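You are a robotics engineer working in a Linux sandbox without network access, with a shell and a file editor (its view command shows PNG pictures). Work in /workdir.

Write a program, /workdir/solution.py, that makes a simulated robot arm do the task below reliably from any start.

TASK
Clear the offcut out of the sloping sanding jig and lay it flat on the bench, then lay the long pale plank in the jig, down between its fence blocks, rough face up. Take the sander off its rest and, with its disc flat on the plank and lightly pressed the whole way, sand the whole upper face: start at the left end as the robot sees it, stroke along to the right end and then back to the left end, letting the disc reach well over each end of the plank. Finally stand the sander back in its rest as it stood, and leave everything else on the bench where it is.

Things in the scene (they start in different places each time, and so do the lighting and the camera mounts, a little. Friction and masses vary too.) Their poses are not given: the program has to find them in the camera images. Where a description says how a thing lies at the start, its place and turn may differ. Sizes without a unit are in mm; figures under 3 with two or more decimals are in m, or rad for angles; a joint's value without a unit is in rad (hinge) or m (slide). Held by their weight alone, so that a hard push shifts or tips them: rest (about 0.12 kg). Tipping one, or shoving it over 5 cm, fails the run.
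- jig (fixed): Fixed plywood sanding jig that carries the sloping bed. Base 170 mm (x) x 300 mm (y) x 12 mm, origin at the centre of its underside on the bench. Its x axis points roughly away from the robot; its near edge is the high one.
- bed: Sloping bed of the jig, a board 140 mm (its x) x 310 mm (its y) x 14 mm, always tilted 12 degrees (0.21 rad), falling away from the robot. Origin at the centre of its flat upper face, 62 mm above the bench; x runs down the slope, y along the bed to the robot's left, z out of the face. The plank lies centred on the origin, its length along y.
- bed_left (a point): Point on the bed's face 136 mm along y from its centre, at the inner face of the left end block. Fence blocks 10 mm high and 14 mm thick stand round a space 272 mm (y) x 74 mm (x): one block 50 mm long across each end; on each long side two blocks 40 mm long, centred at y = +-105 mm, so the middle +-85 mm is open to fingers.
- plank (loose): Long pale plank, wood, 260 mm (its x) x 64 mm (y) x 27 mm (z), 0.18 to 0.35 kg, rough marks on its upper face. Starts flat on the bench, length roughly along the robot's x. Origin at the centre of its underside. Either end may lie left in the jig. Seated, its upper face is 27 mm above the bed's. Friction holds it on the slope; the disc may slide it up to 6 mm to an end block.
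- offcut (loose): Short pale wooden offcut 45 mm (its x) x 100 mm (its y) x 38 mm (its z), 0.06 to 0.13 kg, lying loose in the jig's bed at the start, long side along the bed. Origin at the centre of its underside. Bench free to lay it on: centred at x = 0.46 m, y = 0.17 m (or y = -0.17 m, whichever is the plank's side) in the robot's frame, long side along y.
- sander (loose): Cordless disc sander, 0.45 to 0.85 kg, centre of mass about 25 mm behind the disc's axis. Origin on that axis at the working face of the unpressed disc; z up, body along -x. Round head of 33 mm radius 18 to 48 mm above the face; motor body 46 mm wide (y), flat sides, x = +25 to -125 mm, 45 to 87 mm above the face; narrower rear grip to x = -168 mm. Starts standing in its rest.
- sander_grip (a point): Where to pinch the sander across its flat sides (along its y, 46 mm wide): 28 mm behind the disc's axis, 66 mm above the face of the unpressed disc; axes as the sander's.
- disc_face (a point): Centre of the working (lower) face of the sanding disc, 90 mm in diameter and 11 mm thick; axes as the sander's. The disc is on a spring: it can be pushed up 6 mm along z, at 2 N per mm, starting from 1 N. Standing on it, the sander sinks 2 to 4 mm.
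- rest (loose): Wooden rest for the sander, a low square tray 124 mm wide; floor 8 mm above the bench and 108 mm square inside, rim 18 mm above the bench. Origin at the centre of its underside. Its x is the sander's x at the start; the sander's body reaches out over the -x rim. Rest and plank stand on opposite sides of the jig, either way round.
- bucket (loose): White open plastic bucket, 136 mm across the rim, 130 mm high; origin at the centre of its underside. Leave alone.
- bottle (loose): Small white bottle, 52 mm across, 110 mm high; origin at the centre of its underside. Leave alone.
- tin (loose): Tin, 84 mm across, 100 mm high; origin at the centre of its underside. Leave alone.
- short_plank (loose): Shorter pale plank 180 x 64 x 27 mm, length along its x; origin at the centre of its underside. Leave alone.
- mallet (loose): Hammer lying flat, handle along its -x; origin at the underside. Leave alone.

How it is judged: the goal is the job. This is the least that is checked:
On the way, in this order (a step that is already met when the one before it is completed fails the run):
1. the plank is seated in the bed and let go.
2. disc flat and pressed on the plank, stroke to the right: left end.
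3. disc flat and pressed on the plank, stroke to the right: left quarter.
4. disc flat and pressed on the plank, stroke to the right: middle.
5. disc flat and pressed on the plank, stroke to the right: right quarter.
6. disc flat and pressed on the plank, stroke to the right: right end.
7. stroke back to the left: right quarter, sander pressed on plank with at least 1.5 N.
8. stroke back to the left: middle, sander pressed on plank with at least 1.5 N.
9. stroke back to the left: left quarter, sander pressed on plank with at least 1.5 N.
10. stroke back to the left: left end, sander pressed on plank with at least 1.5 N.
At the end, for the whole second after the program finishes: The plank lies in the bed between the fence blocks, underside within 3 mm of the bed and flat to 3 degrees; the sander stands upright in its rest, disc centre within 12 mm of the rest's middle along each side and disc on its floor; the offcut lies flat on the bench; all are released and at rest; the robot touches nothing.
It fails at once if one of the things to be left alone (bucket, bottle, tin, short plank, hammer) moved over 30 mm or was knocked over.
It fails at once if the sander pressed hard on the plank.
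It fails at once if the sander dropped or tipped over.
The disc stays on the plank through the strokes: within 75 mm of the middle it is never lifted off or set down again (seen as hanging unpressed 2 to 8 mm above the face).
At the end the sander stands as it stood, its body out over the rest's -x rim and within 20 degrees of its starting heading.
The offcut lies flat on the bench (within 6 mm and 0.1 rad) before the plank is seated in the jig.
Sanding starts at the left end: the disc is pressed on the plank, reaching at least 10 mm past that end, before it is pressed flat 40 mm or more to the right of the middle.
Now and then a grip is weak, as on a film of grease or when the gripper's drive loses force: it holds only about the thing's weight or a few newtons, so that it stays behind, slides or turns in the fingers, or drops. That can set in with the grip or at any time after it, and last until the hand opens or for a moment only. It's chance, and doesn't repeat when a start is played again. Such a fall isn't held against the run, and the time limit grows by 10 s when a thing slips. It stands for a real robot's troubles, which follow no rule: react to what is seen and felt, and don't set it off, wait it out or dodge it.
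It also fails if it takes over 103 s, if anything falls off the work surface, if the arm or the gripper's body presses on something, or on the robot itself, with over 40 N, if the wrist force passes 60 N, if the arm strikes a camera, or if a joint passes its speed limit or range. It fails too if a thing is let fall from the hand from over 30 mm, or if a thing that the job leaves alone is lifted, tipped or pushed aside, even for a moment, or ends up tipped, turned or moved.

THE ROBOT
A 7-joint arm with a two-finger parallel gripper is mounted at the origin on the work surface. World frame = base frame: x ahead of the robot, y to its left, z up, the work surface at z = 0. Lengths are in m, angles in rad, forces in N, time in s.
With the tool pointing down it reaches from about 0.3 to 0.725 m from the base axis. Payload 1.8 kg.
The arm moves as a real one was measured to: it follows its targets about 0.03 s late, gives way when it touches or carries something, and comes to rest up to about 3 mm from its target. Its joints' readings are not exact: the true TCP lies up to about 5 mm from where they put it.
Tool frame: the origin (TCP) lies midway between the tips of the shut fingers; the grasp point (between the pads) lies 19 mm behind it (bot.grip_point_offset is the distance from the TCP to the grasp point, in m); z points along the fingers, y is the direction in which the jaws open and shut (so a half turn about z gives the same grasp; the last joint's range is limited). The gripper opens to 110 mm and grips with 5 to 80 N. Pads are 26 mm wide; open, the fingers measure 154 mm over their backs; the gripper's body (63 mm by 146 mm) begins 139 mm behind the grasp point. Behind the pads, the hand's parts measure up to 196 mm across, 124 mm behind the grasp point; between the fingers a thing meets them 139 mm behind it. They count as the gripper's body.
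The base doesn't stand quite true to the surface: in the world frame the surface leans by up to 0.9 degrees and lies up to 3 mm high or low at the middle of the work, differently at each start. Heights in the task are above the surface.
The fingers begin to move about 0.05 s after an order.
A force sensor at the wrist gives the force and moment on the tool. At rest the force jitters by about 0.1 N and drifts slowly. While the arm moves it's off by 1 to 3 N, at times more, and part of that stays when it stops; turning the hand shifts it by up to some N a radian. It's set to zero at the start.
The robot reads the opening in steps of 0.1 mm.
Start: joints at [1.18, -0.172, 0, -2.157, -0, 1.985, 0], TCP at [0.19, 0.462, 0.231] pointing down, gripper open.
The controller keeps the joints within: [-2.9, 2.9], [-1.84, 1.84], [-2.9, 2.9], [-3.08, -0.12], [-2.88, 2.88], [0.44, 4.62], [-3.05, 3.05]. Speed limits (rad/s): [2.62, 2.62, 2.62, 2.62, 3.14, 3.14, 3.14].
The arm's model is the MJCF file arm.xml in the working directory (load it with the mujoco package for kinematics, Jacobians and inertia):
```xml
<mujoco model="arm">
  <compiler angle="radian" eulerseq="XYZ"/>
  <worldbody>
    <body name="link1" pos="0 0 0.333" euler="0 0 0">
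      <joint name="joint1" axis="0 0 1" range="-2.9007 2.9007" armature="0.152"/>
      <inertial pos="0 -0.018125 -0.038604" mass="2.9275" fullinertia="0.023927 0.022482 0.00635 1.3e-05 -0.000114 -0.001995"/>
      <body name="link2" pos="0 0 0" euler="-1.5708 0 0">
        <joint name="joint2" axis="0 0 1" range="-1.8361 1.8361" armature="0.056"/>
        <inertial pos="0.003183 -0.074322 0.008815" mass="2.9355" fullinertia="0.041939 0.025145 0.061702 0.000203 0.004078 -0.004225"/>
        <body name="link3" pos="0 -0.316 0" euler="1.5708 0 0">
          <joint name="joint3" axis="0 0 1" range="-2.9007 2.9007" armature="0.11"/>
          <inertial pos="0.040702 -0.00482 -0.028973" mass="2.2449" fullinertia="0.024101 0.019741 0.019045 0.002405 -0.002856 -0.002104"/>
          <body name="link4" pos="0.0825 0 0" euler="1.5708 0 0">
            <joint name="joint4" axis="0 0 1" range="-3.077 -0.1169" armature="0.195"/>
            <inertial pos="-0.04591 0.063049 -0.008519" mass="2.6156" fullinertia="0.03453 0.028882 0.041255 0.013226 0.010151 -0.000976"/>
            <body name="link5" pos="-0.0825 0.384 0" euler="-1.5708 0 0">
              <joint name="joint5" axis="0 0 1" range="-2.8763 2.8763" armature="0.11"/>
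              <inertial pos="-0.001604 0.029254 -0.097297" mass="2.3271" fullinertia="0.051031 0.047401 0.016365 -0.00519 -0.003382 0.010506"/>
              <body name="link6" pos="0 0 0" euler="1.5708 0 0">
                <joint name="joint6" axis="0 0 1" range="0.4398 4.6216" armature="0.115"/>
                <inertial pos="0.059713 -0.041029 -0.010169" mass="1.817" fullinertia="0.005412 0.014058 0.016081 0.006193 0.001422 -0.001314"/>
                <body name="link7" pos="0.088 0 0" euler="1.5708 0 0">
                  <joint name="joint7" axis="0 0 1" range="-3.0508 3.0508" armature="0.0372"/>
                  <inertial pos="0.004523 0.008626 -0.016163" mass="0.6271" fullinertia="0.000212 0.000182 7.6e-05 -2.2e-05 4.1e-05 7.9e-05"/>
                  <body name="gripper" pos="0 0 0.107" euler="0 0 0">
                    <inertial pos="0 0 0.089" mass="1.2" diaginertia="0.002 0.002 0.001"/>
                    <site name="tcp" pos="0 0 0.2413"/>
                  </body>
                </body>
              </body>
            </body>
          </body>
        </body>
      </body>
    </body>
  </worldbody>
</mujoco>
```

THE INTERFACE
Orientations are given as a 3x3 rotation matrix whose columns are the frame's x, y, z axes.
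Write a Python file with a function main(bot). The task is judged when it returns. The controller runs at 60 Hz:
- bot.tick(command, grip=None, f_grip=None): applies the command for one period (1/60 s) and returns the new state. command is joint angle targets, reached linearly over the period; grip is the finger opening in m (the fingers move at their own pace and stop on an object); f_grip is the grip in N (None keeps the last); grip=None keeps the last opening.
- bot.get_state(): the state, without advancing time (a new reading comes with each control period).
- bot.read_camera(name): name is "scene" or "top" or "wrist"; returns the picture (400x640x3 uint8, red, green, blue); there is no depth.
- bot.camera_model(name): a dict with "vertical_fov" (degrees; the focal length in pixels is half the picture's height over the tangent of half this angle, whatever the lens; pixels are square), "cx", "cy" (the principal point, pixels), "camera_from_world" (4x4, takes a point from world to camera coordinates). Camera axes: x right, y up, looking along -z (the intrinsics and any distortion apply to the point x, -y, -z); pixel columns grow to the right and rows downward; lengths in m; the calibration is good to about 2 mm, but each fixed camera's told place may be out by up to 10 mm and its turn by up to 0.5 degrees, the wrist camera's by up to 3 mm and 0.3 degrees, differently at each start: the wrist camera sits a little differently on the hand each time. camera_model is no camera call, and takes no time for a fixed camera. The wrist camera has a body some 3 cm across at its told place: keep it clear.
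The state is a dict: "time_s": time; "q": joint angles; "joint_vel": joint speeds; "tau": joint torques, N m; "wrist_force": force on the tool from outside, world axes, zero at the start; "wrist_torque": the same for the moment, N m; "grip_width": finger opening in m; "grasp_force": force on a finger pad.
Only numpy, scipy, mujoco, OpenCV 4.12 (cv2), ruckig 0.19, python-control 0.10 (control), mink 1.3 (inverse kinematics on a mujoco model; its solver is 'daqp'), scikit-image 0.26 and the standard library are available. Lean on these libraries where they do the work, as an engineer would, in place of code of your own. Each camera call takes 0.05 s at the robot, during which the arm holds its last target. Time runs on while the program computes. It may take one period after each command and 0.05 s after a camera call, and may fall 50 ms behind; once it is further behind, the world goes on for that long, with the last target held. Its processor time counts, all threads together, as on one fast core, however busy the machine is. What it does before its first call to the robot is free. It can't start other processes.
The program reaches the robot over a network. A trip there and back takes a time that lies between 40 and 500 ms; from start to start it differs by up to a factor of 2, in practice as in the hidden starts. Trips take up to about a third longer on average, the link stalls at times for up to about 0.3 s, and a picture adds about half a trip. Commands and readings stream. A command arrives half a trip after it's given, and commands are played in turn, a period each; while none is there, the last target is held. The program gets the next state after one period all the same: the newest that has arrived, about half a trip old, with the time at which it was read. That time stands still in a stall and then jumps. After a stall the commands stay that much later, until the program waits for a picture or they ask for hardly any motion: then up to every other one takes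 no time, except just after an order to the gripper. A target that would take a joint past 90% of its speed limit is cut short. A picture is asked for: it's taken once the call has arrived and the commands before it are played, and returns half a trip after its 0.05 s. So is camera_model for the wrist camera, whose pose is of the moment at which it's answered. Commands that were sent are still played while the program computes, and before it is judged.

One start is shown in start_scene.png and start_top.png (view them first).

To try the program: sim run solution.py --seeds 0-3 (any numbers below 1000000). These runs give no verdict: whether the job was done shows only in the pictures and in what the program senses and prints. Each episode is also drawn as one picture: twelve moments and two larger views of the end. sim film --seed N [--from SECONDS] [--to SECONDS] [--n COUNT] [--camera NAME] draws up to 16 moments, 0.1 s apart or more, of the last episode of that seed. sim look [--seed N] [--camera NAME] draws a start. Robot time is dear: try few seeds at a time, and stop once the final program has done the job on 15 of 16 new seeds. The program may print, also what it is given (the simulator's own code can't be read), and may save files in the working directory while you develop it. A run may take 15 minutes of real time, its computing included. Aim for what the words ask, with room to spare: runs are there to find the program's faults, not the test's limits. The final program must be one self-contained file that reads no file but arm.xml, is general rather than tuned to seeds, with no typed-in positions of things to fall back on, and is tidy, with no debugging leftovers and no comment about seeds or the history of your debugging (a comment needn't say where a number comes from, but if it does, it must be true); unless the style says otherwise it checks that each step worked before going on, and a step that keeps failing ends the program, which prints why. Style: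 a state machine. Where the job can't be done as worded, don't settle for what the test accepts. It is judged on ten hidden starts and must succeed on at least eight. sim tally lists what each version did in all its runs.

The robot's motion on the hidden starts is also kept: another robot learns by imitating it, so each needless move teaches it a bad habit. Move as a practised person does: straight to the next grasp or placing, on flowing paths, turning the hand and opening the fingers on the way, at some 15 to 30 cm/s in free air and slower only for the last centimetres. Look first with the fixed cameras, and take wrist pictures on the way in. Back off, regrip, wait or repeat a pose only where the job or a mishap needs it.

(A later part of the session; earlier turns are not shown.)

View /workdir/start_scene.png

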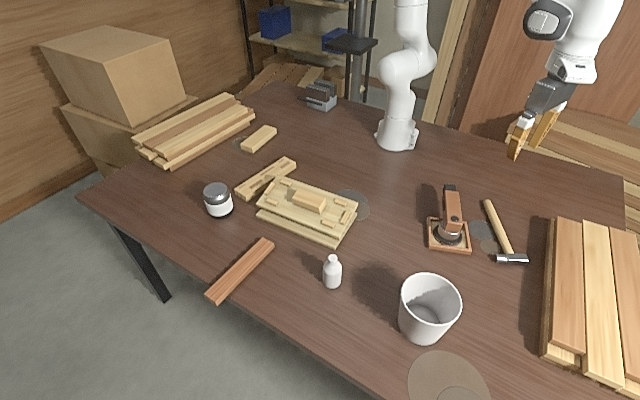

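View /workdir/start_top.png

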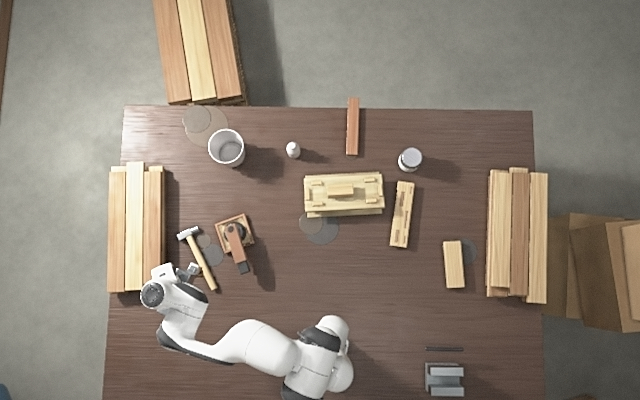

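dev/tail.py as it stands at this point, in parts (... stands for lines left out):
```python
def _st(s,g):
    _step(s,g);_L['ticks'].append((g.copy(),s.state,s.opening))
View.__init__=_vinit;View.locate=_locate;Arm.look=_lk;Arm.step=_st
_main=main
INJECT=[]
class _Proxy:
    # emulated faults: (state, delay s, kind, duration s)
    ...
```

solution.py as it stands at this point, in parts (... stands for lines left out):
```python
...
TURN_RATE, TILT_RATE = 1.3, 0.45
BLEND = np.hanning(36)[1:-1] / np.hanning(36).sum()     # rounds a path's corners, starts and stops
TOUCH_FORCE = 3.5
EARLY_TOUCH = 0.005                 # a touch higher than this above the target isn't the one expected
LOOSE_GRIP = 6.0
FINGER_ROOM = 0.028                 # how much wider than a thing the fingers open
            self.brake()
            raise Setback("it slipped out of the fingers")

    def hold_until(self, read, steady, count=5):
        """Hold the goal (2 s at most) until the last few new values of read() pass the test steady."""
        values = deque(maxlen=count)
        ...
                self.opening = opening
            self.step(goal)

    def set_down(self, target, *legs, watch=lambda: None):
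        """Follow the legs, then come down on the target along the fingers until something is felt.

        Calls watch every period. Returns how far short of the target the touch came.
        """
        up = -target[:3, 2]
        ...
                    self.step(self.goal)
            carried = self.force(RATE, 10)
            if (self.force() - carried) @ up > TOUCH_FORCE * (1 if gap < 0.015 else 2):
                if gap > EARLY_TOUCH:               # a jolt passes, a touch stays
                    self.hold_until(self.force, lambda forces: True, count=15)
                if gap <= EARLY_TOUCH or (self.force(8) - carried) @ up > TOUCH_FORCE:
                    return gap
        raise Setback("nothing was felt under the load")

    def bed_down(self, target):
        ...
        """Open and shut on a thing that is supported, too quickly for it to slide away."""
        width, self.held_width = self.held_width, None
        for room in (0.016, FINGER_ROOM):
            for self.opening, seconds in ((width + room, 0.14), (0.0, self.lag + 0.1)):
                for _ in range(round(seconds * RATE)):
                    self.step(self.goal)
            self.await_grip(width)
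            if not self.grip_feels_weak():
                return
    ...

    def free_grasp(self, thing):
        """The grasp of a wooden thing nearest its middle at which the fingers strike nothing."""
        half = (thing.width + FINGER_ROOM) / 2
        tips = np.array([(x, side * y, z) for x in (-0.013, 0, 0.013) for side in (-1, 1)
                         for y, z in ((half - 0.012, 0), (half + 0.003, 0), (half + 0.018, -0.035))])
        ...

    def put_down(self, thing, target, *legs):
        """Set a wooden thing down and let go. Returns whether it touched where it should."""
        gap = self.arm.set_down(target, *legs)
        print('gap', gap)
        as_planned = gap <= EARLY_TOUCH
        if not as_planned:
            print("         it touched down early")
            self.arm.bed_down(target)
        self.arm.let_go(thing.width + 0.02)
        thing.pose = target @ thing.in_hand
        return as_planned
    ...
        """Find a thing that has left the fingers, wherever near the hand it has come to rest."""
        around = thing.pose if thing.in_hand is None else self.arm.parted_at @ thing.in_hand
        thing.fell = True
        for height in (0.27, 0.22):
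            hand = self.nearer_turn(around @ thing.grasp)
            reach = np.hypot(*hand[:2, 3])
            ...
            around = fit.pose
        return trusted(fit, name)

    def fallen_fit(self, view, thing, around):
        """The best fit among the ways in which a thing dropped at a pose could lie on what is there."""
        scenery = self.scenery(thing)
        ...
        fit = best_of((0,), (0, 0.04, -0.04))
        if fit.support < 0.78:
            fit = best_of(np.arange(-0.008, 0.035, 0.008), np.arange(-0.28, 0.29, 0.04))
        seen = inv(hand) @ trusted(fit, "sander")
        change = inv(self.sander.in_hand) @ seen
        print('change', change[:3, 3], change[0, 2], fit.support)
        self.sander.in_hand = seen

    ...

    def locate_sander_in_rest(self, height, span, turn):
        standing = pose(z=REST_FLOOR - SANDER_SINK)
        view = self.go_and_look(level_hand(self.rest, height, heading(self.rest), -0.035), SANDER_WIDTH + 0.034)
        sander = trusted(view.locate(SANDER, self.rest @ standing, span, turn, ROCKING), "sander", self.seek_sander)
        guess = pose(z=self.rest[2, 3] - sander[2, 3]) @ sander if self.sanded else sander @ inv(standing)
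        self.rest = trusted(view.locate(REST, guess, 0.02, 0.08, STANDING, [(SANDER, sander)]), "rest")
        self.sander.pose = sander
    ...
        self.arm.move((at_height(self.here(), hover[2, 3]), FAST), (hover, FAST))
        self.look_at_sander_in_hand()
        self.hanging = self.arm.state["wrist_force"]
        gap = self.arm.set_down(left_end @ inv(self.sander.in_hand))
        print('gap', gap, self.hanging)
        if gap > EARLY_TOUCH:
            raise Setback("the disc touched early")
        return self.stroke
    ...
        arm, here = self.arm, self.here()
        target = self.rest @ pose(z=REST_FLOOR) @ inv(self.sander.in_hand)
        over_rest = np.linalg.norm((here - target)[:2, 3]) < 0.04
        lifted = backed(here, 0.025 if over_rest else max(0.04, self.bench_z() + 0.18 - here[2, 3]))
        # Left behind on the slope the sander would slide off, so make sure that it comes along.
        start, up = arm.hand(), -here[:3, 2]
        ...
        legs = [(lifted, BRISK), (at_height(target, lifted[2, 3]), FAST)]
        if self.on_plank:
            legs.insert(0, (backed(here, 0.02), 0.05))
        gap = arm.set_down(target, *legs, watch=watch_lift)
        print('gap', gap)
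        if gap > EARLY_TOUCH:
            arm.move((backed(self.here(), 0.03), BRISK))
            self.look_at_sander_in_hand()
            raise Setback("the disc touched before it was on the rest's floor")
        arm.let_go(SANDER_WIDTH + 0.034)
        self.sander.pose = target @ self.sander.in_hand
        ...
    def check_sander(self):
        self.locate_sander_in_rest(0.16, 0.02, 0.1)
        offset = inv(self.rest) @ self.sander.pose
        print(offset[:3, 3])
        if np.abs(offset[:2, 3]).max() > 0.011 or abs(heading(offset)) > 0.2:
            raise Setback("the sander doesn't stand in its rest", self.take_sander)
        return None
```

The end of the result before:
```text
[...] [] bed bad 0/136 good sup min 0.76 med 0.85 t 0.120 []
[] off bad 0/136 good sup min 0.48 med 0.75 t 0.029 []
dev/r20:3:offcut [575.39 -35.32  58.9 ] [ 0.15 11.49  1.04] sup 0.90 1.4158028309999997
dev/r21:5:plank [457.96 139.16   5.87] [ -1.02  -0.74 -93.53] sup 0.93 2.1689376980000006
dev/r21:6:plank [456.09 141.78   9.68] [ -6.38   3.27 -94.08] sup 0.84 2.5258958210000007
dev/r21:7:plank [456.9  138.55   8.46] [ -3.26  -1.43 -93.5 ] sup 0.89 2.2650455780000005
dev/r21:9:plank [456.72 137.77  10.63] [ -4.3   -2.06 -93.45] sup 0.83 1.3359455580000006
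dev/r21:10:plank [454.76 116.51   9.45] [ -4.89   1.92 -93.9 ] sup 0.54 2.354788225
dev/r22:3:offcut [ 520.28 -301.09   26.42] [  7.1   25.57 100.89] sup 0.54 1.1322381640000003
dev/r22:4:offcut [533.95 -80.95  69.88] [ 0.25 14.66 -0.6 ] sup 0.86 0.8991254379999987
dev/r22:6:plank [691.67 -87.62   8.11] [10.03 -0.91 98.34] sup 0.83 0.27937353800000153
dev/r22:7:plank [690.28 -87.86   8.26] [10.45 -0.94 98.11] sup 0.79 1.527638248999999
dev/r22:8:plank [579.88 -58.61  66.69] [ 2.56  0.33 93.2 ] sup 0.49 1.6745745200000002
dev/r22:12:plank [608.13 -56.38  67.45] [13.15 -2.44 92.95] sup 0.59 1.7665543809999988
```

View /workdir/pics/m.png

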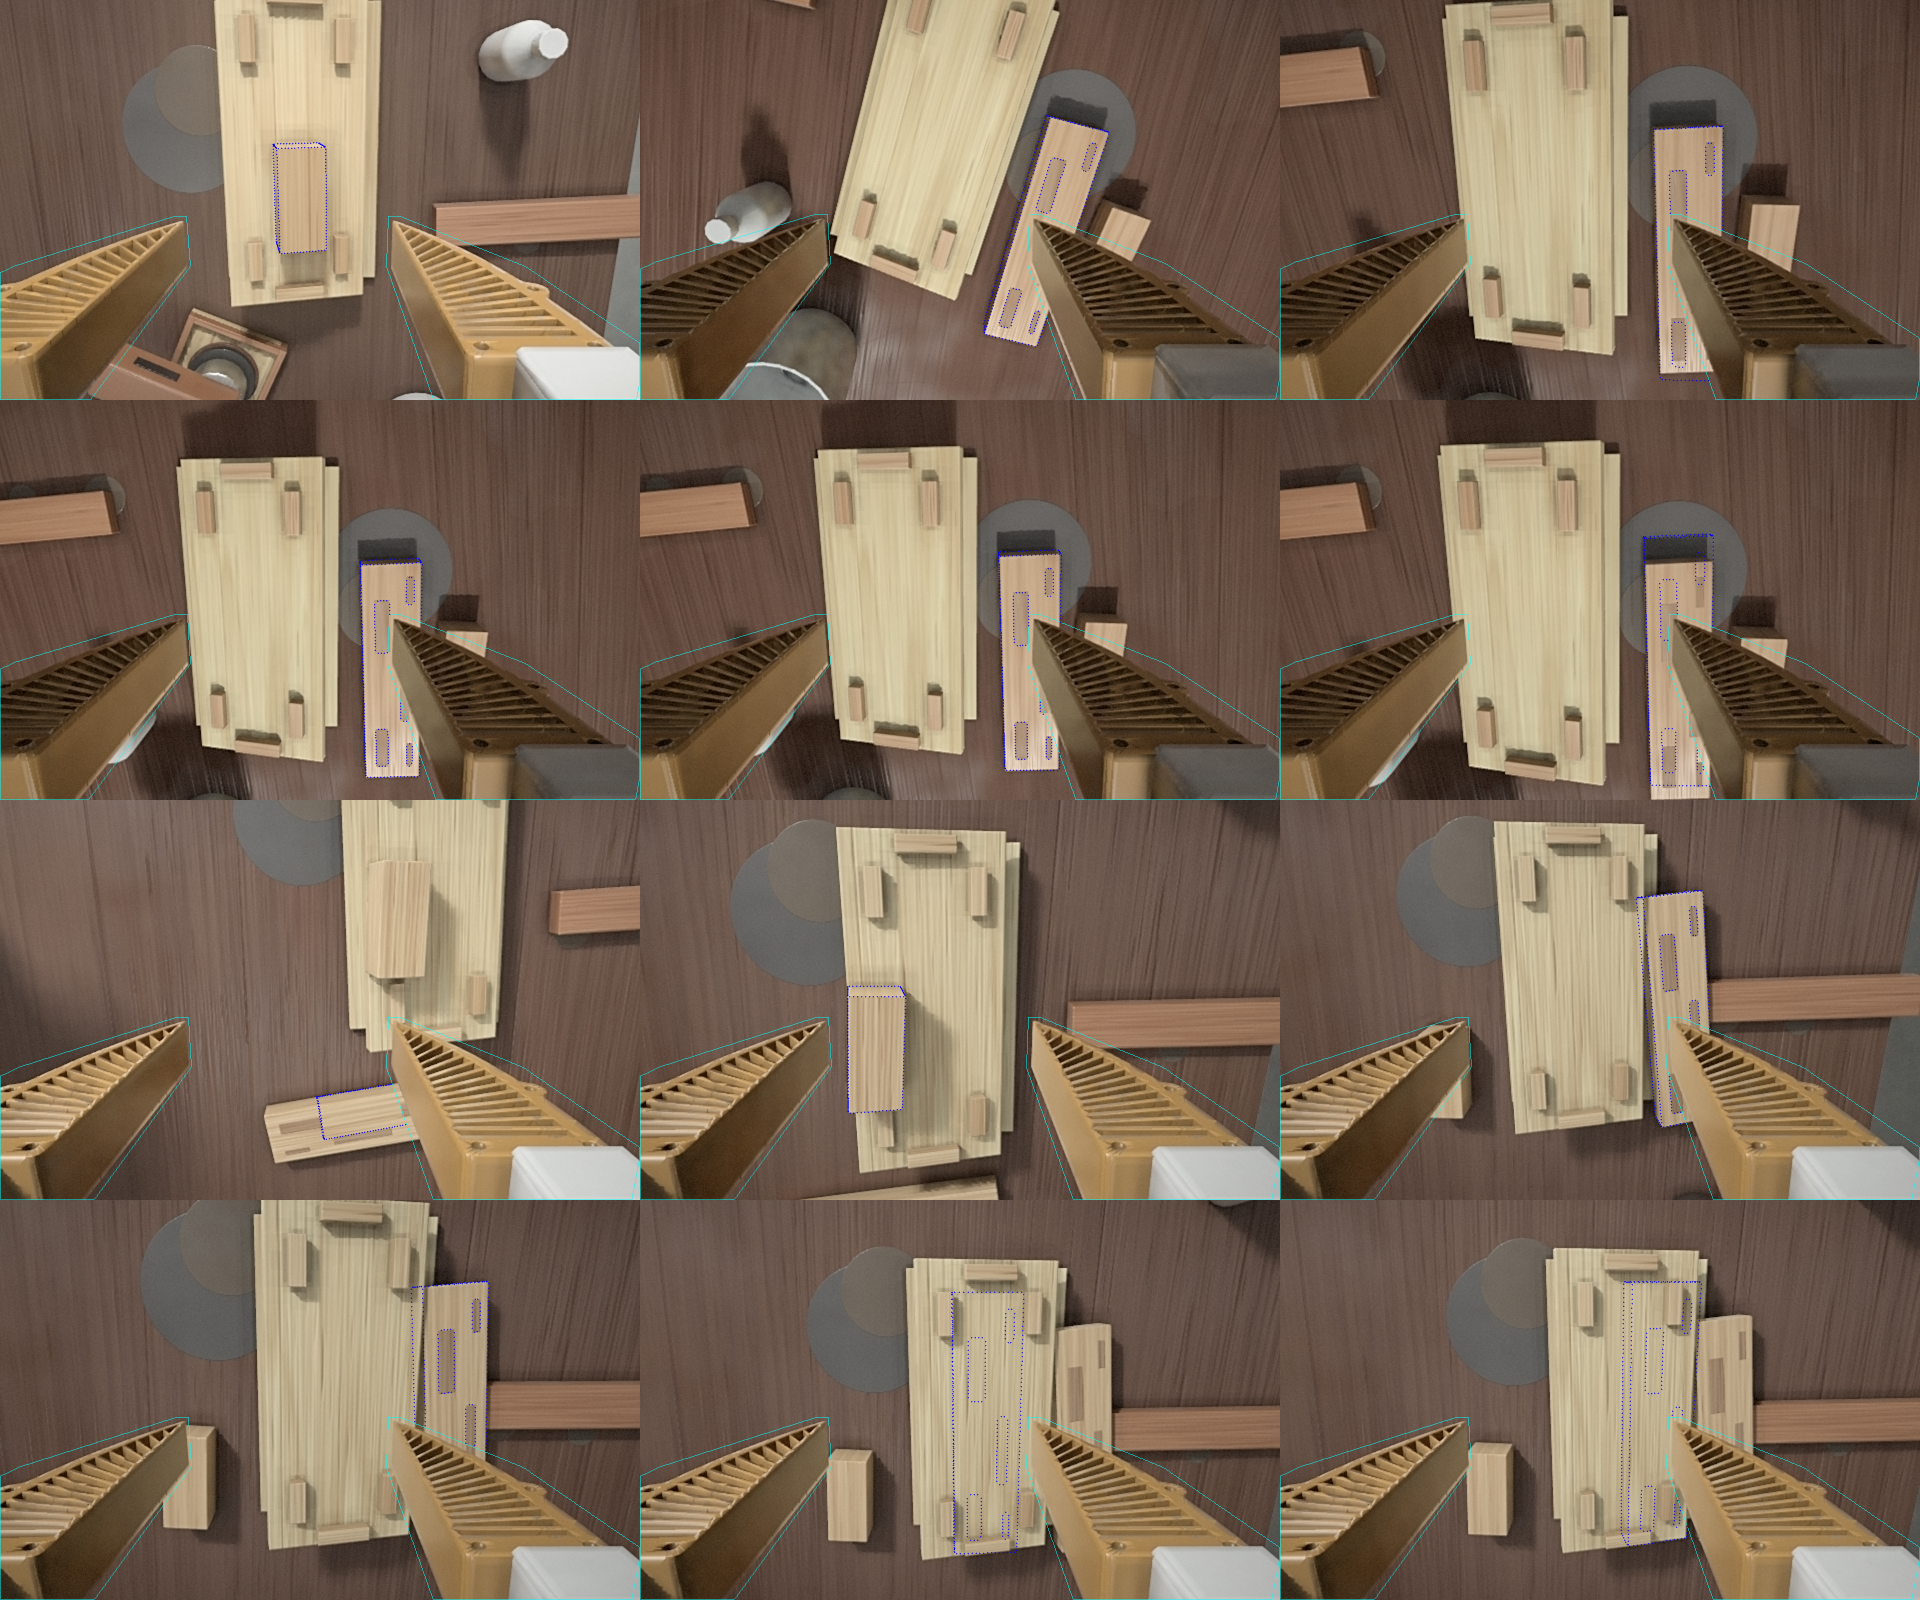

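```bash
cd /workdir; python - <<'E'
import re
s=open('dev/p3_arm.py').read()
s=s.replace("*legs, watch=lambda: None):","*legs, give=0.0, watch=lambda: None):").replace("        Calls watch every period. Returns how far short of the target the touch came.","        give is how far a sprung load yields before it is felt; watch is called every period.\n        Returns whether the touch came at the height expected.")
s=s.replace('''                if gap > EARLY_TOUCH:               # a jolt passes, a touch stays
                    self.hold_until(self.force, lambda forces: True, count=15)
                if gap <= EARLY_TOUCH or (self.force(8) - carried) @ up > TOUCH_FORCE:
                    return gap
''','''                if gap + give <= EARLY_TOUCH:
                    return True
                self.hold(self.lag + 0.1)           # a jolt passes, a touch stays
                if (self.force(8) - carried) @ up > TOUCH_FORCE:
                    return False
''').replace("EARLY_TOUCH = 0.005","EARLY_TOUCH = 0.006")
s=s.replace('''    def hold_until(''','''    def hold(self, seconds):
        for _ in range(round(seconds * RATE)):
            self.step(self.goal)

    def hold_until(''')
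s=s.replace('''            for self.opening, seconds in ((width + room, 0.14), (0.0, self.lag + 0.1)):
                for _ in range(round(seconds * RATE)):
                    self.step(self.goal)
''','''            self.opening = width + room
            self.hold(0.14)
            self.opening = 0.0
            self.hold(self.lag + 0.1)
''')
open('dev/p3_arm.py','w').write(s)
s=open('dev/p4_job.py').read()
s=re.sub(r" *print\('(gap|change|seated)'.*\n","",s).replace("        print(offset[:3, 3])\n","").replace("        change = inv(self.sander.in_hand) @ seen\n","")
s=s.replace('''        seen = inv(hand) @ trusted(fit, "sander")
        self.sander.in_hand = seen
''','''        self.sander.in_hand = inv(hand) @ trusted(fit, "sander")
''')
s=s.replace('''        gap = self.arm.set_down(target, *legs)
        as_planned = gap <= EARLY_TOUCH
''','''        as_planned = self.arm.set_down(target, *legs)
''').replace("thing.width + 0.02)","thing.width + FINGER_ROOM)").replace("SANDER_WIDTH + 0.034","SANDER_WIDTH + FINGER_ROOM")
s=s.replace('''        gap = self.arm.set_down(left_end @ inv(self.sander.in_hand))
        if gap > EARLY_TOUCH:
''','''        if not self.arm.set_down(left_end @ inv(self.sander.in_hand), give=SANDER_SINK):
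''').replace('''        gap = arm.set_down(target, *legs, watch=watch_lift)
        if gap > EARLY_TOUCH:
''','''        if not arm.set_down(target, *legs, give=SANDER_SINK, watch=watch_lift):
''')
s=s.replace("lifted = backed(here, 0.025 if over_rest else max(0.04, self.bench_z() + 0.18 - here[2, 3]))","clear = target[2, 3] + 0.03 if over_rest else self.bench_z() + 0.18\n        lifted = backed(here, max(clear - here[2, 3], 0.04 if self.on_plank else 0))")
s=s.replace("guess = pose(z=self.rest[2, 3] - sander[2, 3]) @ sander if self.sanded else sander @ inv(standing)","guess = self.rest if self.sanded else pose(*sander[:3, 3]) @ spin(heading(sander)) @ inv(standing)")
a=s.index('        for height in (0.27, 0.22):');b=s.index('    def fallen_fit')
s=s[:a]+'''        ahead = 0.015
        for _ in range(3):
            hand = self.nearer_turn(around @ thing.grasp)
            reach = np.hypot(*hand[:2, 3])
            over = pose(*(hand[:2, 3] * np.clip(reach, 0.35, 0.63) / reach))
            view = self.go_and_look(level_hand(over, 0.26, heading(hand), ahead), 0.11)
            fit = self.fallen_fit(view, thing, around)
            if fit.support < FAIR_FIT:      # it may be behind a finger: look from further back
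                ahead -= 0.06
            elif np.linalg.norm((fit.pose - around)[:2, 3]) > 0.04 or ahead < 0:
                around, ahead = fit.pose, 0.015
            else:
                break
        return trusted(fit, name, least=0.66)

'''+s[b:]
open('dev/p4_job.py','w').write(s)
s=open('dev/tail.py').read()
s=s.replace("_main=main\n",'''_sd=Arm.set_down
def _setdown(s,t,*a,**k):
    r=_sd(s,t,*a,**k);e=(inv(t)@s.hand())[:3,3]*1e3;print('   touch %.1f %.1f gap %.1f'%(e[0],e[1],-e[2]));return r
Arm.set_down=_setdown
_ps=Job.plank_is_seated
def _seated(s,b):
    print('   plank %.1f %.1f %.1f'%tuple((inv(b)@s.plank.pose)[:3,3]*1e3));return _ps(s,b)
Job.plank_is_seated=_seated
_main=main
''')
open('dev/tail.py','w').write(s)
E
cat dev/p[1-4]_*.py > solution.py; mkdir -p dev/old; mv dev/p[1-4]_*.py dev/old/; sed -n '/^# -* the arm/,$p' solution.py
cat > dev/reach.py <<'E'
exec(open('solution.py').read())
np.set_printoptions(precision=2,suppress=True)
class B:
    def __init__(s): s.q=np.array([1.18,-.172,0,-2.157,0,1.985,0]);s.t=0;s.v=0
    def get_state(s): return dict(q=s.q,wrist_force=np.zeros(3),time_s=s.t)
    def tick(s,q,*a): s.v=max(s.v,abs(q-s.q).max()*60);s.q=q.copy();s.t+=1/60;return s.get_state()
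for x,y,a in product((.62,.645),(0,.09,-.09),(-.17,.17)):
    b=B();J=Job(b);A=J.arm;bed=pose(x,y,.006)@spin(a)@BED_IN_JIG;out=[]
    G=J.sander.grasp
    for T in [level_hand(bed,.24,a+np.pi/2,.038),bed@J.offcut.grasp,backed(bed@spin(-np.pi/2)@J.plank.grasp,.055),bed@pose(0,.12,.067)@G,bed@pose(0,-.12,.027)@G]:
        b.v=0;A.move((T,FAST));out.append('%.1fmm q4 %.2f v %.1f'%(np.linalg.norm((A.hand()-T)[:3,3])*1e3,b.q[3],b.v))
    print(x,y,a,out)
E
python dev/reach.py
```

```text
# ---------------------------------------------------------------- the arm

RATE = 60
FAST, BRISK = 0.27, 0.16            # hand speeds in free air and on the way down to a thing
TURN_RATE, TILT_RATE = 1.3, 0.45
BLEND = np.hanning(36)[1:-1] / np.hanning(36).sum()     # rounds a path's corners, starts and stops
TOUCH_FORCE = 3.5
EARLY_TOUCH = 0.006                 # a touch higher than this above the target isn't the one expected
LOOSE_GRIP = 6.0
FINGER_ROOM = 0.028                 # how much wider than a thing the fingers open


class Setback(Exception):
    """A step didn't work. The job goes on at the state named, or repeats the step."""

    def __init__(self, why, resume=None):
        super().__init__(why)
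        self.resume = resume


def to_vector(hand):
    """A hand pose as (x, y, z, tilt about x, tilt about y, yaw), in which paths are drawn."""
    upright = hand @ DOWN
    axis = np.cross((0, 0, 1), upright[:3, 2])
    lean = axis * tilt(upright) / max(np.linalg.norm(axis), 1e-9)
    return np.r_[hand[:3, 3], lean[:2], heading(pose(turn=-lean) @ upright)]


def to_pose(v):
    return pose(*v[:3], turn=(v[3], v[4], 0)) @ spin(v[5]) @ DOWN


def backed(hand, distance):
    """A hand pose drawn back along the fingers."""
    return hand @ pose(z=-distance)


def at_height(hand, z):
    return pose(z=z - hand[2, 3]) @ hand


class Arm:
    """Smooth hand paths, the gripper, the wrist force and the wrist camera."""

    def __init__(self, bot):
        model = mujoco.MjModel.from_xml_path("arm.xml")
        self.commanded, self.measured = mink.Configuration(model), mink.Configuration(model)
        self.reach_task = mink.FrameTask("tcp", "site", position_cost=1.0, orientation_cost=1.0)
        self.elbow_task = mink.PostureTask(model, cost=np.eye(7)[2])
        self.elbow_task.set_target(np.zeros(7))
        self.limits = [mink.ConfigurationLimit(model, min_distance_from_limits=0.03),
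                       mink.VelocityLimit(model, {f"joint{i}": 2.0 for i in range(1, 8)})]
        self.bot = bot
        self.state = bot.get_state()
        self.commanded.update(self.state["q"])
        self.goal = to_vector(self.hand())
        self.velocity = np.zeros(6)
        self.forces = deque([self.state["wrist_force"]] * RATE, RATE)
        self.opening, self.grip_force = None, None
        self.held_width = None
        self.parted_at = None           # the hand's pose when the fingers last parted from a thing
        self.stale = 0                  # periods since the last new reading
        self.lens = self.mount = self.lag = self.creep = None

    def hand(self):
        """The tool's pose by the latest joint readings."""
        self.measured.update(self.state["q"])
        return self.measured.get_transform_frame_to_world("tcp", "site").as_matrix()

    def force(self, start=3, end=0):
        """The median wrist force from start to end periods ago."""
        return np.median(list(self.forces)[RATE - start:RATE - end], axis=0)

    def step(self, goal):
        """Command one period's hand pose, keeping watch on what is held."""
        self.goal, self.velocity = goal, goal - self.goal
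        self.reach_task.set_target(mink.SE3.from_matrix(to_pose(goal)))
        speeds = mink.solve_ik(self.commanded, [self.reach_task, self.elbow_task], 1 / RATE, "daqp",
                               damping=1e-5, limits=self.limits)
        self.commanded.integrate_inplace(speeds, 1 / RATE)
        before = self.state["time_s"]
        self.state = self.bot.tick(self.commanded.q, self.opening, self.grip_force)
        self.stale = self.stale + 1 if self.state["time_s"] == before else 0
        self.forces.append(self.state["wrist_force"])
        if self.held_width and self.state["grip_width"] < self.held_width - 0.008:
            self.held_width, self.parted_at = None, self.hand()
            self.brake()
            raise Setback("it slipped out of the fingers")

    def hold(self, seconds):
        for _ in range(round(seconds * RATE)):
            self.step(self.goal)

    def hold_until(self, read, steady, count=5):
        """Hold the goal (2 s at most) until the last few new values of read() pass the test steady."""
        values = deque(maxlen=count)
        for _ in range(2 * RATE):
            self.step(self.goal)
            if not self.stale:
                values.append(read())
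                if len(values) == count and steady(np.array(values)):
                    return

    def settle(self):
        """Hold the goal until the readings show that the hand has come to rest there."""
        self.hold_until(lambda: self.hand()[:3, 3] - self.goal[:3],
                        lambda errors: np.ptp(errors, axis=0).max() < 0.001 and np.abs(errors).max() < 0.012)

    def brake(self):
        velocity = self.velocity
        for share in np.linspace(1, 0, 15):
            self.step(self.goal + share * velocity)

    def path(self, *legs):
        """One goal a period along the legs, each a (hand pose, speed), with the corners rounded."""
        corners, times = [self.goal], [0.0]
        for hand, speed in legs:
            corner = to_vector(hand)
            change = corner - corners[-1]
            times.append(times[-1] + max(np.linalg.norm(change[:3]) / speed, abs(change[5]) / TURN_RATE,
                                         np.linalg.norm(change[3:5]) / TILT_RATE, 1e-3))
            corners.append(corner)
        ticks = np.arange(2 - len(BLEND), times[-1] * RATE + len(BLEND)) / RATE
        return np.column_stack([np.convolve(np.interp(ticks, times, c), BLEND, "valid") for c in np.transpose(corners)])

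    def move(self, *legs, opening=None):
        """Follow the legs; the fingers go to the opening in the second half of the way."""
        path = self.path(*legs)
        for i, goal in enumerate(path):
            if opening and i == len(path) // 2:
                self.opening = opening
            self.step(goal)

    def set_down(self, target, *legs, give=0.0, watch=lambda: None):
        """Follow the legs, then come down on the target along the fingers until something is felt.

        give is how far a sprung load yields before it is felt; watch is called every period.
        Returns whether the touch came at the height expected.
        """
        up = -target[:3, 2]
        trim = np.zeros(6)
        for goal in self.path(*legs, (backed(target, 0.018), BRISK), (backed(target, -0.025), self.creep)):
            self.step(goal + trim)
            watch()
            error = self.hand()[:3, 3] - target[:3, 3]
            gap = error @ up
            aside = error - gap * up
            if gap > 0.06 or np.linalg.norm(aside) > 0.02:
                continue
            if gap < 0.018:
                trim[:3] -= aside * 0.4 / (self.lag * RATE)
                while 3 < self.stale < RATE:        # no feeling for the ground while the link stalls
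                    self.step(self.goal)
            carried = self.force(RATE, 10)
            if (self.force() - carried) @ up > TOUCH_FORCE * (1 if gap < 0.015 else 2):
                if gap + give <= EARLY_TOUCH:
                    return True
                self.hold(self.lag + 0.1)           # a jolt passes, a touch stays
                if (self.force(8) - carried) @ up > TOUCH_FORCE:
                    return False
        raise Setback("nothing was felt under the load")

    def bed_down(self, target):
        """Loosen the grip and go on down, so that a thing that is askew in the fingers turns flat."""
        self.grip_force = LOOSE_GRIP
        up = -target[:3, 2]
        for goal in self.path((backed(target, -0.002), self.creep)):
            self.step(goal)
            if self.force() @ up > 20:
                return

    def grasp(self, target, width, force, speed):
        """Come down on a grasp pose and shut the fingers on a thing of this width."""
        self.opening = width + FINGER_ROOM
        path = self.path((backed(target, 0.05), FAST), (backed(target, 0.008), speed), (target, 0.05))
        for goal in path[:-6]:
            self.step(goal)
            if (self.force(5) - self.force(RATE, 10)) @ -target[:3, 2] > 3 * TOUCH_FORCE:
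                self.let_go(self.opening)
                raise Setback("the fingers struck something")
        self.opening, self.grip_force = 0.0, force
        for goal in path[-6:]:
            self.step(goal)
        self.await_grip(width)
        if self.grip_feels_weak():
            print("         the grip feels weak: taking a fresh one")
            self.regrip()

    def await_grip(self, width):
        self.hold_until(lambda: self.state["grip_width"],
                        lambda widths: widths[-1] < width + 0.011 and np.ptp(widths) < 4e-4, count=4)
        shut = self.state["grip_width"]
        if abs(shut - width) > 0.011:
            self.let_go(width + FINGER_ROOM)
            raise Setback(f"the fingers shut to {shut * 1000:.0f} mm, not {width * 1000:.0f} mm")
        self.held_width = shut

    def grip_feels_weak(self):
        return self.state["grasp_force"] < self.grip_force / 2

    def regrip(self):
        """Open and shut on a thing that is supported, too quickly for it to slide away."""
        width, self.held_width = self.held_width, None
        for room in (0.016, FINGER_ROOM):
            self.opening = width + room
            self.hold(0.14)
            self.opening = 0.0
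            self.hold(self.lag + 0.1)
            self.await_grip(width)
            if not self.grip_feels_weak():
                return

    def let_go(self, opening):
        """Open the fingers, easing off the push on what they held."""
        self.held_width, self.parted_at, self.opening = None, self.hand(), opening
        start, easing = self.goal, np.r_[self.hand()[:3, 3] - self.goal[:3], 0, 0, 0]
        up = -to_pose(start)[:3, 2]
        easing[:3] = up * max(easing[:3] @ up, 0)
        for i in range(1, 2 * RATE):
            self.step(start + easing * min(i / 10, 1))
            if self.state["grip_width"] > opening - 0.012:
                return
        raise Setback("the fingers didn't open")

    def calibrate(self):
        """Find the link's delay, and from the fingers in a picture how the camera sits on the hand."""
        asked = self.bot.get_state()["time_s"]
        self.lens = self.bot.camera_model("wrist")
        image = self.bot.read_camera("wrist")
        self.state = self.bot.get_state()
        self.lag = max((self.state["time_s"] - asked) / 2, 0.15)
        self.creep = min(0.022, 0.005 / self.lag)
        self.mount = inv(self.hand()) @ inv(self.lens["camera_from_world"])
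        fit = View(image, self.lens, self.mount).refine(
            finger_outline(self.state["grip_width"]), np.eye(4), [0.002] * 6, reaches=(8, 5, 3, 2))
        if fit.support > FAIR_FIT:
            self.mount = inv(fit.pose) @ self.mount

    def look(self):
        """A wrist picture, with the fingers blocked out."""
        self.settle()
        image = self.bot.read_camera("wrist")
        self.state = self.bot.get_state()
        hand = self.hand()
        view = View(image, self.lens, hand @ self.mount)
        for side in (-1, 1):
            view.block_out(apply(hand, finger_hull(self.state["grip_width"], side)))
        return view


# ---------------------------------------------------------------- the job

ATTEMPTS = 4
PRESS_FORCE = 6.5                   # about half of the disc spring's travel
STROKE_END = 0.120                  # the disc's centre; its rim is then 35 mm past the plank's end
STROKE_SPEED = 0.08


@dataclass
class Thing:
    """Something to be picked up."""
    shape: Shape
    size: tuple             # the face it stands on (x, y), and its height
    grasp: np.ndarray       # the hand's pose in the thing's frame
    width: float
    grip_force: float
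    pose: np.ndarray = None
    in_hand: np.ndarray = None
    fell: bool = False


def level_hand(T, z, yaw, ahead=0.0):
    """The hand pointing straight down at height z over a pose, shifted along its own x."""
    return pose(T[0, 3], T[1, 3], z) @ spin(yaw) @ pose(ahead) @ DOWN


def trusted(fit, name, resume=None, least=FAIR_FIT):
    if fit.support < least:
        raise Setback(f"the {name} isn't clear in the wrist picture", resume)
    return fit.pose


class Job:
    """Each state is a method that does one step, checks it, and returns the next state."""

    def __init__(self, bot):
        self.bot = bot
        self.arm = Arm(bot)
        self.offcut = Thing(OFFCUT, OFFCUT_SIZE, pose(z=0.010) @ spin(np.pi / 2) @ DOWN, OFFCUT_SIZE[0], 30)
        self.plank = Thing(PLANK, PLANK_SIZE, pose(z=0.005) @ DOWN, PLANK_SIZE[1], 45)
        self.sander = Thing(SANDER, (0.07, 0.07, 0.087), pose(*SANDER_GRIP) @ pose(z=-0.014) @ DOWN, SANDER_WIDTH, 65)
        self.bed = self.rest = self.hanging = None
        self.sanded = self.on_plank = False
        # Where the job goes on when a thing isn't in the fingers as it should be.
        self.after_loss = {self.take_offcut: self.seek_offcut, self.lay_offcut: self.seek_offcut,
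                           self.take_plank: self.seek_plank, self.seat_plank: self.seek_plank,
                           self.take_sander: self.seek_sander, self.touch_plank: self.seek_sander,
                           self.stroke: self.seek_sander, self.rest_sander: self.seek_sander,
                           self.regrip_sander: self.seek_sander}

    def run(self):
        state, setbacks = self.survey, Counter()
        while state:
            print(f"{self.arm.state['time_s']:5.1f} s  {state.__name__}")
            try:
                state = state()
            except Setback as setback:
                print(f"         {setback}")
                setbacks[state] += 1
                if setbacks[state] >= ATTEMPTS:
                    print(f"Stopped: {state.__name__} failed {ATTEMPTS} times, the last time because {setback}.")
                    return
                state = setback.resume or (state if self.arm.held_width else self.after_loss.get(state, state))
        print(f"{self.arm.state['time_s']:5.1f} s  done")

    # Moves and looks that the states share.

    def bench_z(self):
        return (self.bed @ inv(BED_IN_JIG))[2, 3]

    def here(self):
        return to_pose(self.arm.goal)

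    def go_and_look(self, hand, opening):
        """Rise clear of what is near, fly to a hand pose and take a wrist picture."""
        legs, here = [(hand, FAST)], self.here()
        if here[2, 3] < 0.15:
            legs.insert(0, (backed(here, max(0.11 - here[2, 3], 0.05)), FAST))
        self.arm.move(*legs, opening=opening)
        return self.arm.look()

    def nearer_turn(self, hand):
        """A hand pose or its half turn, whichever the wrist gets to more easily."""
        return min((hand, hand @ spin(np.pi)),
                   key=lambda T: abs(heading(T) - self.arm.goal[5]) + 10 * (abs(heading(T)) > 2.2))

    def scenery(self, thing):
        """What else a thing may lie on or beside."""
< truncated lines 339-382 >
... = pose(*(hand[:2, 3] * np.clip(reach, 0.35, 0.63) / reach))
            view = self.go_and_look(level_hand(over, 0.26, heading(hand), ahead), 0.11)
            fit = self.fallen_fit(view, thing, around)
            if fit.support < FAIR_FIT:      # it may be behind a finger: look from further back
                ahead -= 0.06
            elif np.linalg.norm((fit.pose - around)[:2, 3]) > 0.04 or ahead < 0:
                around, ahead = fit.pose, 0.015
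            else:
                break
        return trusted(fit, name, least=0.66)

    def fallen_fit(self, view, thing, around):
        """The best fit among the ways in which a thing dropped at a pose could lie on what is there."""
        scenery = self.scenery(thing)

        def fit_near(guess, span, turn, freedom):
            fit = view.locate(thing.shape, guess, span, turn, freedom, heights=(0,))
            if thing is not self.sander:
                colours = view.colours(apply(fit.pose, face_grid(0.9 * thing.size[0], 0.8 * thing.size[1],
                                                                 thing.size[2])[None]))
                fit.support *= min(1, looks_pale(colours).sum() / (0.9 * colours.any(axis=2).sum() + 1))
            return fit

        def laid(T):
            return settled(T, *thing.size[:2], self.bench_z(), scenery)

        def candidates():
            freedom = ROCKING if thing is self.sander else LYING
            yield fit_near(thing.pose, 0.02, 0.15, freedom)
            spots = self.colour_matches(view, thing, around, scenery)
            spots += [pose(*shift) @ around for shift in product((0, -0.05, 0.05), repeat=2)]
            for spot in spots:
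                fit = fit_near(laid(spot), 0.028, 0.3, freedom)
                yield best_fit([fit_near(laid(fit.pose), 0.012, 0.05, freedom), fit])

        best = best_fit(candidates())
        nudges = [pose(z=0.012), pose(turn=(0.15, 0, 0)), pose(turn=(0, 0.12, 0))]
        while best.support < CLEAR_FIT:     # what it lies on may have moved too, so try it tipped and raised
            tipped = max((fit_near(best.pose @ D, 0.012, 0.05, TUMBLED) for D in [*nudges, *inv(nudges)]),
                         key=lambda fit: fit.support)
            if tipped.support < best.support + 0.04:
                break
            best = tipped
        return best

    def colour_matches(self, view, thing, around, scenery):
        """Level poses at which a thing's colours show, for when it has bounced or turned a long way."""
        near = np.hypot(PLAN_X - around[0, 3], PLAN_Y - around[1, 3]) < 0.22
        yaws = heading(around) + np.radians(np.arange(-90, 90, 7.5))
        if thing is self.sander:
            return [best_match([channel * near for channel in sander_channels(view, self.bench_z() + z)[:2]],
                               sander_template, 0.18, yaws).pose for z in (0.0, 0.09)]
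        z = self.bench_z() + thing.size[2]
        pale = looks_pale(plan_of(view, z)) & near
        cells = np.column_stack([PLAN_X[pale], PLAN_Y[pale], np.full(pale.sum(), z)])
        eye = view.camera[:3, 3]
        beyond = eye + 1.1 * (cells - eye)
        pale[pale] = np.min([shape.clear_share(apply(inv(T), eye), apply(inv(T), beyond)) for shape, T in scenery],
                            axis=0) == 1
        return [best_match([pale.astype(np.float32)], slab_template(*thing.size[:2]), 0.17, yaws).pose]

    def look_at_sander_in_hand(self):
        """Measure in a wrist picture how the sander sits in the fingers."""
        view = self.arm.look()
        hand = self.arm.hand()
        pads = pose(z=-self.bot.grip_point_offset)

        def best_of(slides, turns):
            guesses = (hand @ pads @ pose(z=z, turn=(0, turn, 0)) @ inv(pads) @ self.sander.in_hand
                       for z, turn in product(slides, turns))
            return max((view.locate(SANDER, guess, (0.012, 0.003), 0, PINCHED, heights=(0,)) for guess in guesses),
                       key=lambda fit: fit.support)

        fit = best_of((0,), (0, 0.04, -0.04))
        if fit.support < 0.78:
            fit = best_of(np.arange(-0.008, 0.035, 0.008), np.arange(-0.28, 0.29, 0.04))
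        self.sander.in_hand = inv(hand) @ trusted(fit, "sander")

    def plank_is_seated(self, bed):
        offset = inv(bed) @ self.plank.pose
        corners = apply(offset, np.array(list(product((-0.5, 0.5), (-0.5, 0.5), [0]))) * PLANK_SIZE)
        return outside(corners[:, 0], corners[:, 1], 0.074, 0.272).max() < 0.0025 and corners[:, 2].max() < 0.004

    # The states.

    def survey(self):
        lens = self.bot.camera_model("top")
        jig, plank, rest = rough_layout(View(self.bot.read_camera("top"), lens, inv(lens["camera_from_world"])))
        if min(jig.support, plank.support) < 0.6 or rest.support < 0.3:
            raise Setback("the top camera doesn't show the jig, the plank and the sander")
        self.bed, self.plank.pose, self.rest = jig.pose @ BED_IN_JIG, plank.pose, rest.pose
        self.arm.calibrate()
        return self.find_jig

    def find_jig(self):
        view = self.go_and_look(level_hand(self.bed, 0.24, heading(self.bed) + np.pi / 2, 0.038), None)
        bed = trusted(view.locate(BED, self.bed, 0.032, 0.08, STANDING), "jig")
        # The top camera's error is much the same all over the bench.
        correction = pose(*(bed - self.bed)[:3, 3])
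        self.bed, self.plank.pose, self.rest = bed, correction @ self.plank.pose, correction @ self.rest
        # Pale wood on pale wood: the offcut's edges may be faint.
        self.offcut.pose = bed
        offcut = view.locate(OFFCUT, bed, (0.014, 0.07), 0.1, IN_PLANE, heights=(0,))
        self.offcut.pose = trusted(offcut, "offcut", self.seek_offcut, least=0.4)
        return self.take_offcut

    def take_offcut(self):
        self.pick_up(self.offcut, self.free_grasp(self.offcut))
        return self.lay_offcut

    def lay_offcut(self):
        spot = offcut_spot(self.bed, self.plank.pose)
        target = self.nearer_turn(pose(*spot, self.bench_z()) @ inv(self.offcut.in_hand))
        clear = self.bench_z() + 0.115
        lifted = backed(self.here(), max(clear - self.here()[2, 3], 0.045))
        if self.put_down(self.offcut, target, (lifted, BRISK), (at_height(target, clear), FAST)):
            return self.find_plank
        return self.seek_offcut

    def seek_offcut(self):
        self.offcut.pose = T = self.seek(self.offcut, "offcut")
        corners = apply(T, np.array(list(product((-0.5, 0, 0.5), (-0.5, 0, 0.5), [0]))) * OFFCUT_SIZE)
        on_bench = corners[:, 2].max() < self.bench_z() + 0.014 and tilt(T) < 0.1
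        in_the_way = outside(*local_xy(self.plank.pose, corners[:, 0], corners[:, 1]), 0.05, 0.14).min() < 0.005
        return self.find_plank if on_bench and not in_the_way else self.take_offcut

    def find_plank(self):
        guess = self.plank.pose
        view = self.go_and_look(level_hand(guess, 0.16, heading(guess), 0.01), self.plank.width + FINGER_ROOM)
        fit = best_fit(view.locate(PLANK, guess @ spin(end), 0.028, 0.1, STANDING) for end in (0, np.pi))
        self.plank.pose = trusted(fit, "plank", self.seek_plank)
        return self.take_plank

    def take_plank(self):
        self.pick_up(self.plank, self.free_grasp(self.plank))
        return self.seat_plank

    def seat_plank(self):
        here = self.here()
        # The far end swings in towards the jig, away from the things at the back of the bench.
        inwards = np.sign(self.bed[1, 3] - here[1, 3])
        target = min((self.bed @ spin(turn) @ inv(self.plank.in_hand) for turn in (np.pi / 2, -np.pi / 2)),
                     key=lambda T: abs(heading(T) - heading(here) - 0.7 * inwards))
        lifted = pose(-0.02) @ at_height(here, max(self.bench_z() + 0.12, here[2, 3] + 0.04))
        self.put_down(self.plank, target, (lifted, FAST), (backed(target, 0.055), FAST))
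        return self.check_plank

    def check_plank(self):
        guess = self.plank.pose
        view = self.go_and_look(level_hand(guess, 0.2, heading(self.here()), 0.015), None)
        bed = trusted(view.locate(BED, self.bed, 0.008, 0.015, STANDING, [(PLANK, guess)]), "jig", self.seek_plank)
        fit = view.locate(PLANK, bed @ inv(self.bed) @ guess, 0.012, 0.06, (0.02, 0.02, 0.004, 0.03, 0.03, 0.2))
        self.plank.pose = trusted(fit, "plank", self.seek_plank)
        self.bed = bed
        if not self.plank_is_seated(bed):
            raise Setback("the plank isn't down between the fence blocks", self.take_plank)
        return self.find_sander

    def seek_plank(self):
        self.plank.pose = self.seek(self.plank, "plank")
        return self.find_sander if self.plank_is_seated(self.bed) else self.take_plank

    def find_sander(self):
        self.locate_sander_in_rest(0.19, 0.028, 0.2)
        return self.take_sander

    def locate_sander_in_rest(self, height, span, turn):
        standing = pose(z=REST_FLOOR - SANDER_SINK)
        view = self.go_and_look(level_hand(self.rest, height, heading(self.rest), -0.035), SANDER_WIDTH + FINGER_ROOM)
        sander = trusted(view.locate(SANDER, self.rest @ standing, span, turn, ROCKING), "sander", self.seek_sander)
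        guess = self.rest if self.sanded else pose(*sander[:3, 3]) @ spin(heading(sander)) @ inv(standing)
        self.rest = trusted(view.locate(REST, guess, 0.02, 0.08, STANDING, [(SANDER, sander)]), "rest")
        self.sander.pose = sander

    def take_sander(self):
        self.pick_up(self.sander, self.sander.pose @ self.sander.grasp)
        return self.rest_sander if self.sanded else self.touch_plank

    def seek_sander(self):
        self.on_plank = False
        self.sander.pose = self.seek(self.sander, "sander")
        return self.take_sander

    def plank_face(self):
        """The middle of the seated plank's upper face, with the bed's axes."""
        x, y, _ = (inv(self.bed) @ self.plank.pose)[:3, 3]
        return self.bed @ pose(x, y, PLANK_SIZE[2])

    def touch_plank(self):
        left_end = self.plank_face() @ pose(y=STROKE_END)
        hover = left_end @ pose(z=0.035) @ inv(self.sander.in_hand)
        self.arm.move((at_height(self.here(), hover[2, 3]), FAST), (hover, FAST))
        self.look_at_sander_in_hand()
        self.hanging = self.arm.state["wrist_force"]
        if not self.arm.set_down(left_end @ inv(self.sander.in_hand), give=SANDER_SINK):
            raise Setback("the disc touched early")
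        return self.stroke

    def stroke(self):
        arm, face, left = self.arm, self.plank_face(), self.here()
        right = pose(*(-2 * STROKE_END * face[:3, 1])) @ left
        up, rise, presses = face[:3, 2], 0.0, []
        for goal in arm.path((right, STROKE_SPEED), (left, STROKE_SPEED)):
            presses.append((arm.force() - self.hanging) @ up)
            rise += np.clip(presses[-1] - PRESS_FORCE, -8, 8) * 2.5e-4 / (arm.lag * RATE)
            rise = np.clip(rise, -0.012, 0.012)
            arm.step(goal + np.r_[rise * up, 0, 0, 0])
        smooth = np.convolve(presses, np.ones(12) / 12, "valid")
        print(f"         pressed with {smooth.min():.1f} to {smooth.max():.1f} N")
        if smooth.min() < 2.0:
            raise Setback("the disc wasn't pressed all the way")
        self.sanded = self.on_plank = True
        return self.rest_sander

    def rest_sander(self):
        arm, here = self.arm, self.here()
        target = self.rest @ pose(z=REST_FLOOR) @ inv(self.sander.in_hand)
        over_rest = np.linalg.norm((here - target)[:2, 3]) < 0.04
        clear = target[2, 3] + 0.03 if over_rest else self.bench_z() + 0.18
        lifted = backed(here, max(clear - here[2, 3], 0.04 if self.on_plank else 0))
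        # Left behind on the slope the sander would slide off, so make sure that it comes along.
        start, up = arm.hand(), -here[:3, 2]

        def watch_lift():
            moved = (arm.hand() - start)[:3, 3]
            if np.linalg.norm(moved) < 0.016 and self.on_plank:
                if arm.grip_feels_weak() or (moved @ up > 0.007 and (arm.force(4) - self.hanging) @ up > 2.0):
                    raise Setback("the grip is too weak to lift the sander", self.regrip_sander)
            else:
                self.on_plank = False

        legs = [(lifted, BRISK), (at_height(target, lifted[2, 3]), FAST)]
        if self.on_plank:
            legs.insert(0, (backed(here, 0.02), 0.05))
        if not arm.set_down(target, *legs, give=SANDER_SINK, watch=watch_lift):
            arm.move((backed(self.here(), 0.03), BRISK))
            self.look_at_sander_in_hand()
            raise Setback("the disc touched before it was on the rest's floor")
        arm.let_go(SANDER_WIDTH + FINGER_ROOM)
        self.sander.pose = target @ self.sander.in_hand
        return self.check_sander

    def regrip_sander(self):
        self.arm.regrip()
        self.arm.move((backed(self.here(), 0.025), BRISK))
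        self.on_plank = False
        self.look_at_sander_in_hand()
        return self.rest_sander

    def check_sander(self):
        self.locate_sander_in_rest(0.16, 0.02, 0.1)
        offset = inv(self.rest) @ self.sander.pose
        if np.abs(offset[:2, 3]).max() > 0.011 or abs(heading(offset)) > 0.2:
            raise Setback("the sander doesn't stand in its rest", self.take_sander)
        return None


def main(bot):
    Job(bot).run()
0.62 0 -0.17 ['0.0mm q4 -1.66 v 0.7', '0.0mm q4 -1.56 v 0.6', '0.0mm q4 -1.44 v 1.3', '0.0mm q4 -1.24 v 1.2', '0.0mm q4 -1.57 v 0.5']
0.62 0 0.17 ['0.0mm q4 -1.71 v 0.8', '0.0mm q4 -1.56 v 0.6', '0.0mm q4 -1.44 v 1.3', '0.0mm q4 -1.46 v 1.2', '0.0mm q4 -1.37 v 0.4']
0.62 0.09 -0.17 ['0.0mm q4 -1.60 v 0.7', '0.0mm q4 -1.53 v 0.5', '0.0mm q4 -1.42 v 1.3', '0.0mm q4 -1.10 v 1.2', '0.0mm q4 -1.63 v 0.8']
0.62 0.09 0.17 ['0.0mm q4 -1.66 v 0.8', '0.0mm q4 -1.52 v 0.6', '0.0mm q4 -1.40 v 1.3', '0.0mm q4 -1.33 v 1.2', '0.0mm q4 -1.42 v 0.4']
0.62 -0.09 -0.17 ['0.0mm q4 -1.65 v 0.7', '0.0mm q4 -1.52 v 0.6', '0.0mm q4 -1.40 v 1.3', '0.0mm q4 -1.29 v 1.2', '0.0mm q4 -1.45 v 0.4']
0.62 -0.09 0.17 ['0.0mm q4 -1.71 v 0.8', '0.0mm q4 -1.53 v 0.6', '0.0mm q4 -1.42 v 1.3', '0.0mm q4 -1.52 v 1.2', '0.0mm q4 -1.25 v 0.5']
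0.645 0 -0.17 ['0.0mm q4 -1.54 v 0.8', '0.0mm q4 -1.41 v 0.6', '0.0mm q4 -1.29 v 1.3', '0.0mm q4 -1.04 v 1.2', '0.0mm q4 -1.44 v 0.6']
0.645 0 0.17 ['0.0mm q4 -1.60 v 0.8', '0.0mm q4 -1.41 v 0.6', '0.0mm q4 -1.29 v 1.3', '0.0mm q4 -1.32 v 1.2', '0.0mm q4 -1.21 v 0.4']
0.645 0.09 -0.17 ['0.0mm q4 -1.48 v 0.8', '0.0mm q4 -1.39 v 0.5', '0.0mm q4 -1.26 v 1.3', '0.0mm q4 -0.84 v 1.2', '0.0mm q4 -1.50 v 1.0']
0.645 0.09 0.17 ['0.0mm q4 -1.54 v 0.8', '0.0mm q4 -1.37 v 0.6', '0.0mm q4 -1.23 v 1.3', '0.0mm q4 -1.16 v 1.2', '0.0mm q4 -1.26 v 0.4']
0.645 -0.09 -0.17 ['0.0mm q4 -1.53 v 0.8', '0.0mm q4 -1.37 v 0.6', '0.0mm q4 -1.23 v 1.3', '0.0mm q4 -1.11 v 1.2', '0.0mm q4 -1.31 v 0.4']
0.645 -0.09 0.17 ['0.0mm q4 -1.60 v 0.8', '0.0mm q4 -1.39 v 0.7', '0.0mm q4 -1.26 v 1.3', '0.0mm q4 -1.38 v 1.2', '0.0mm q4 -1.06 v 0.6']
```

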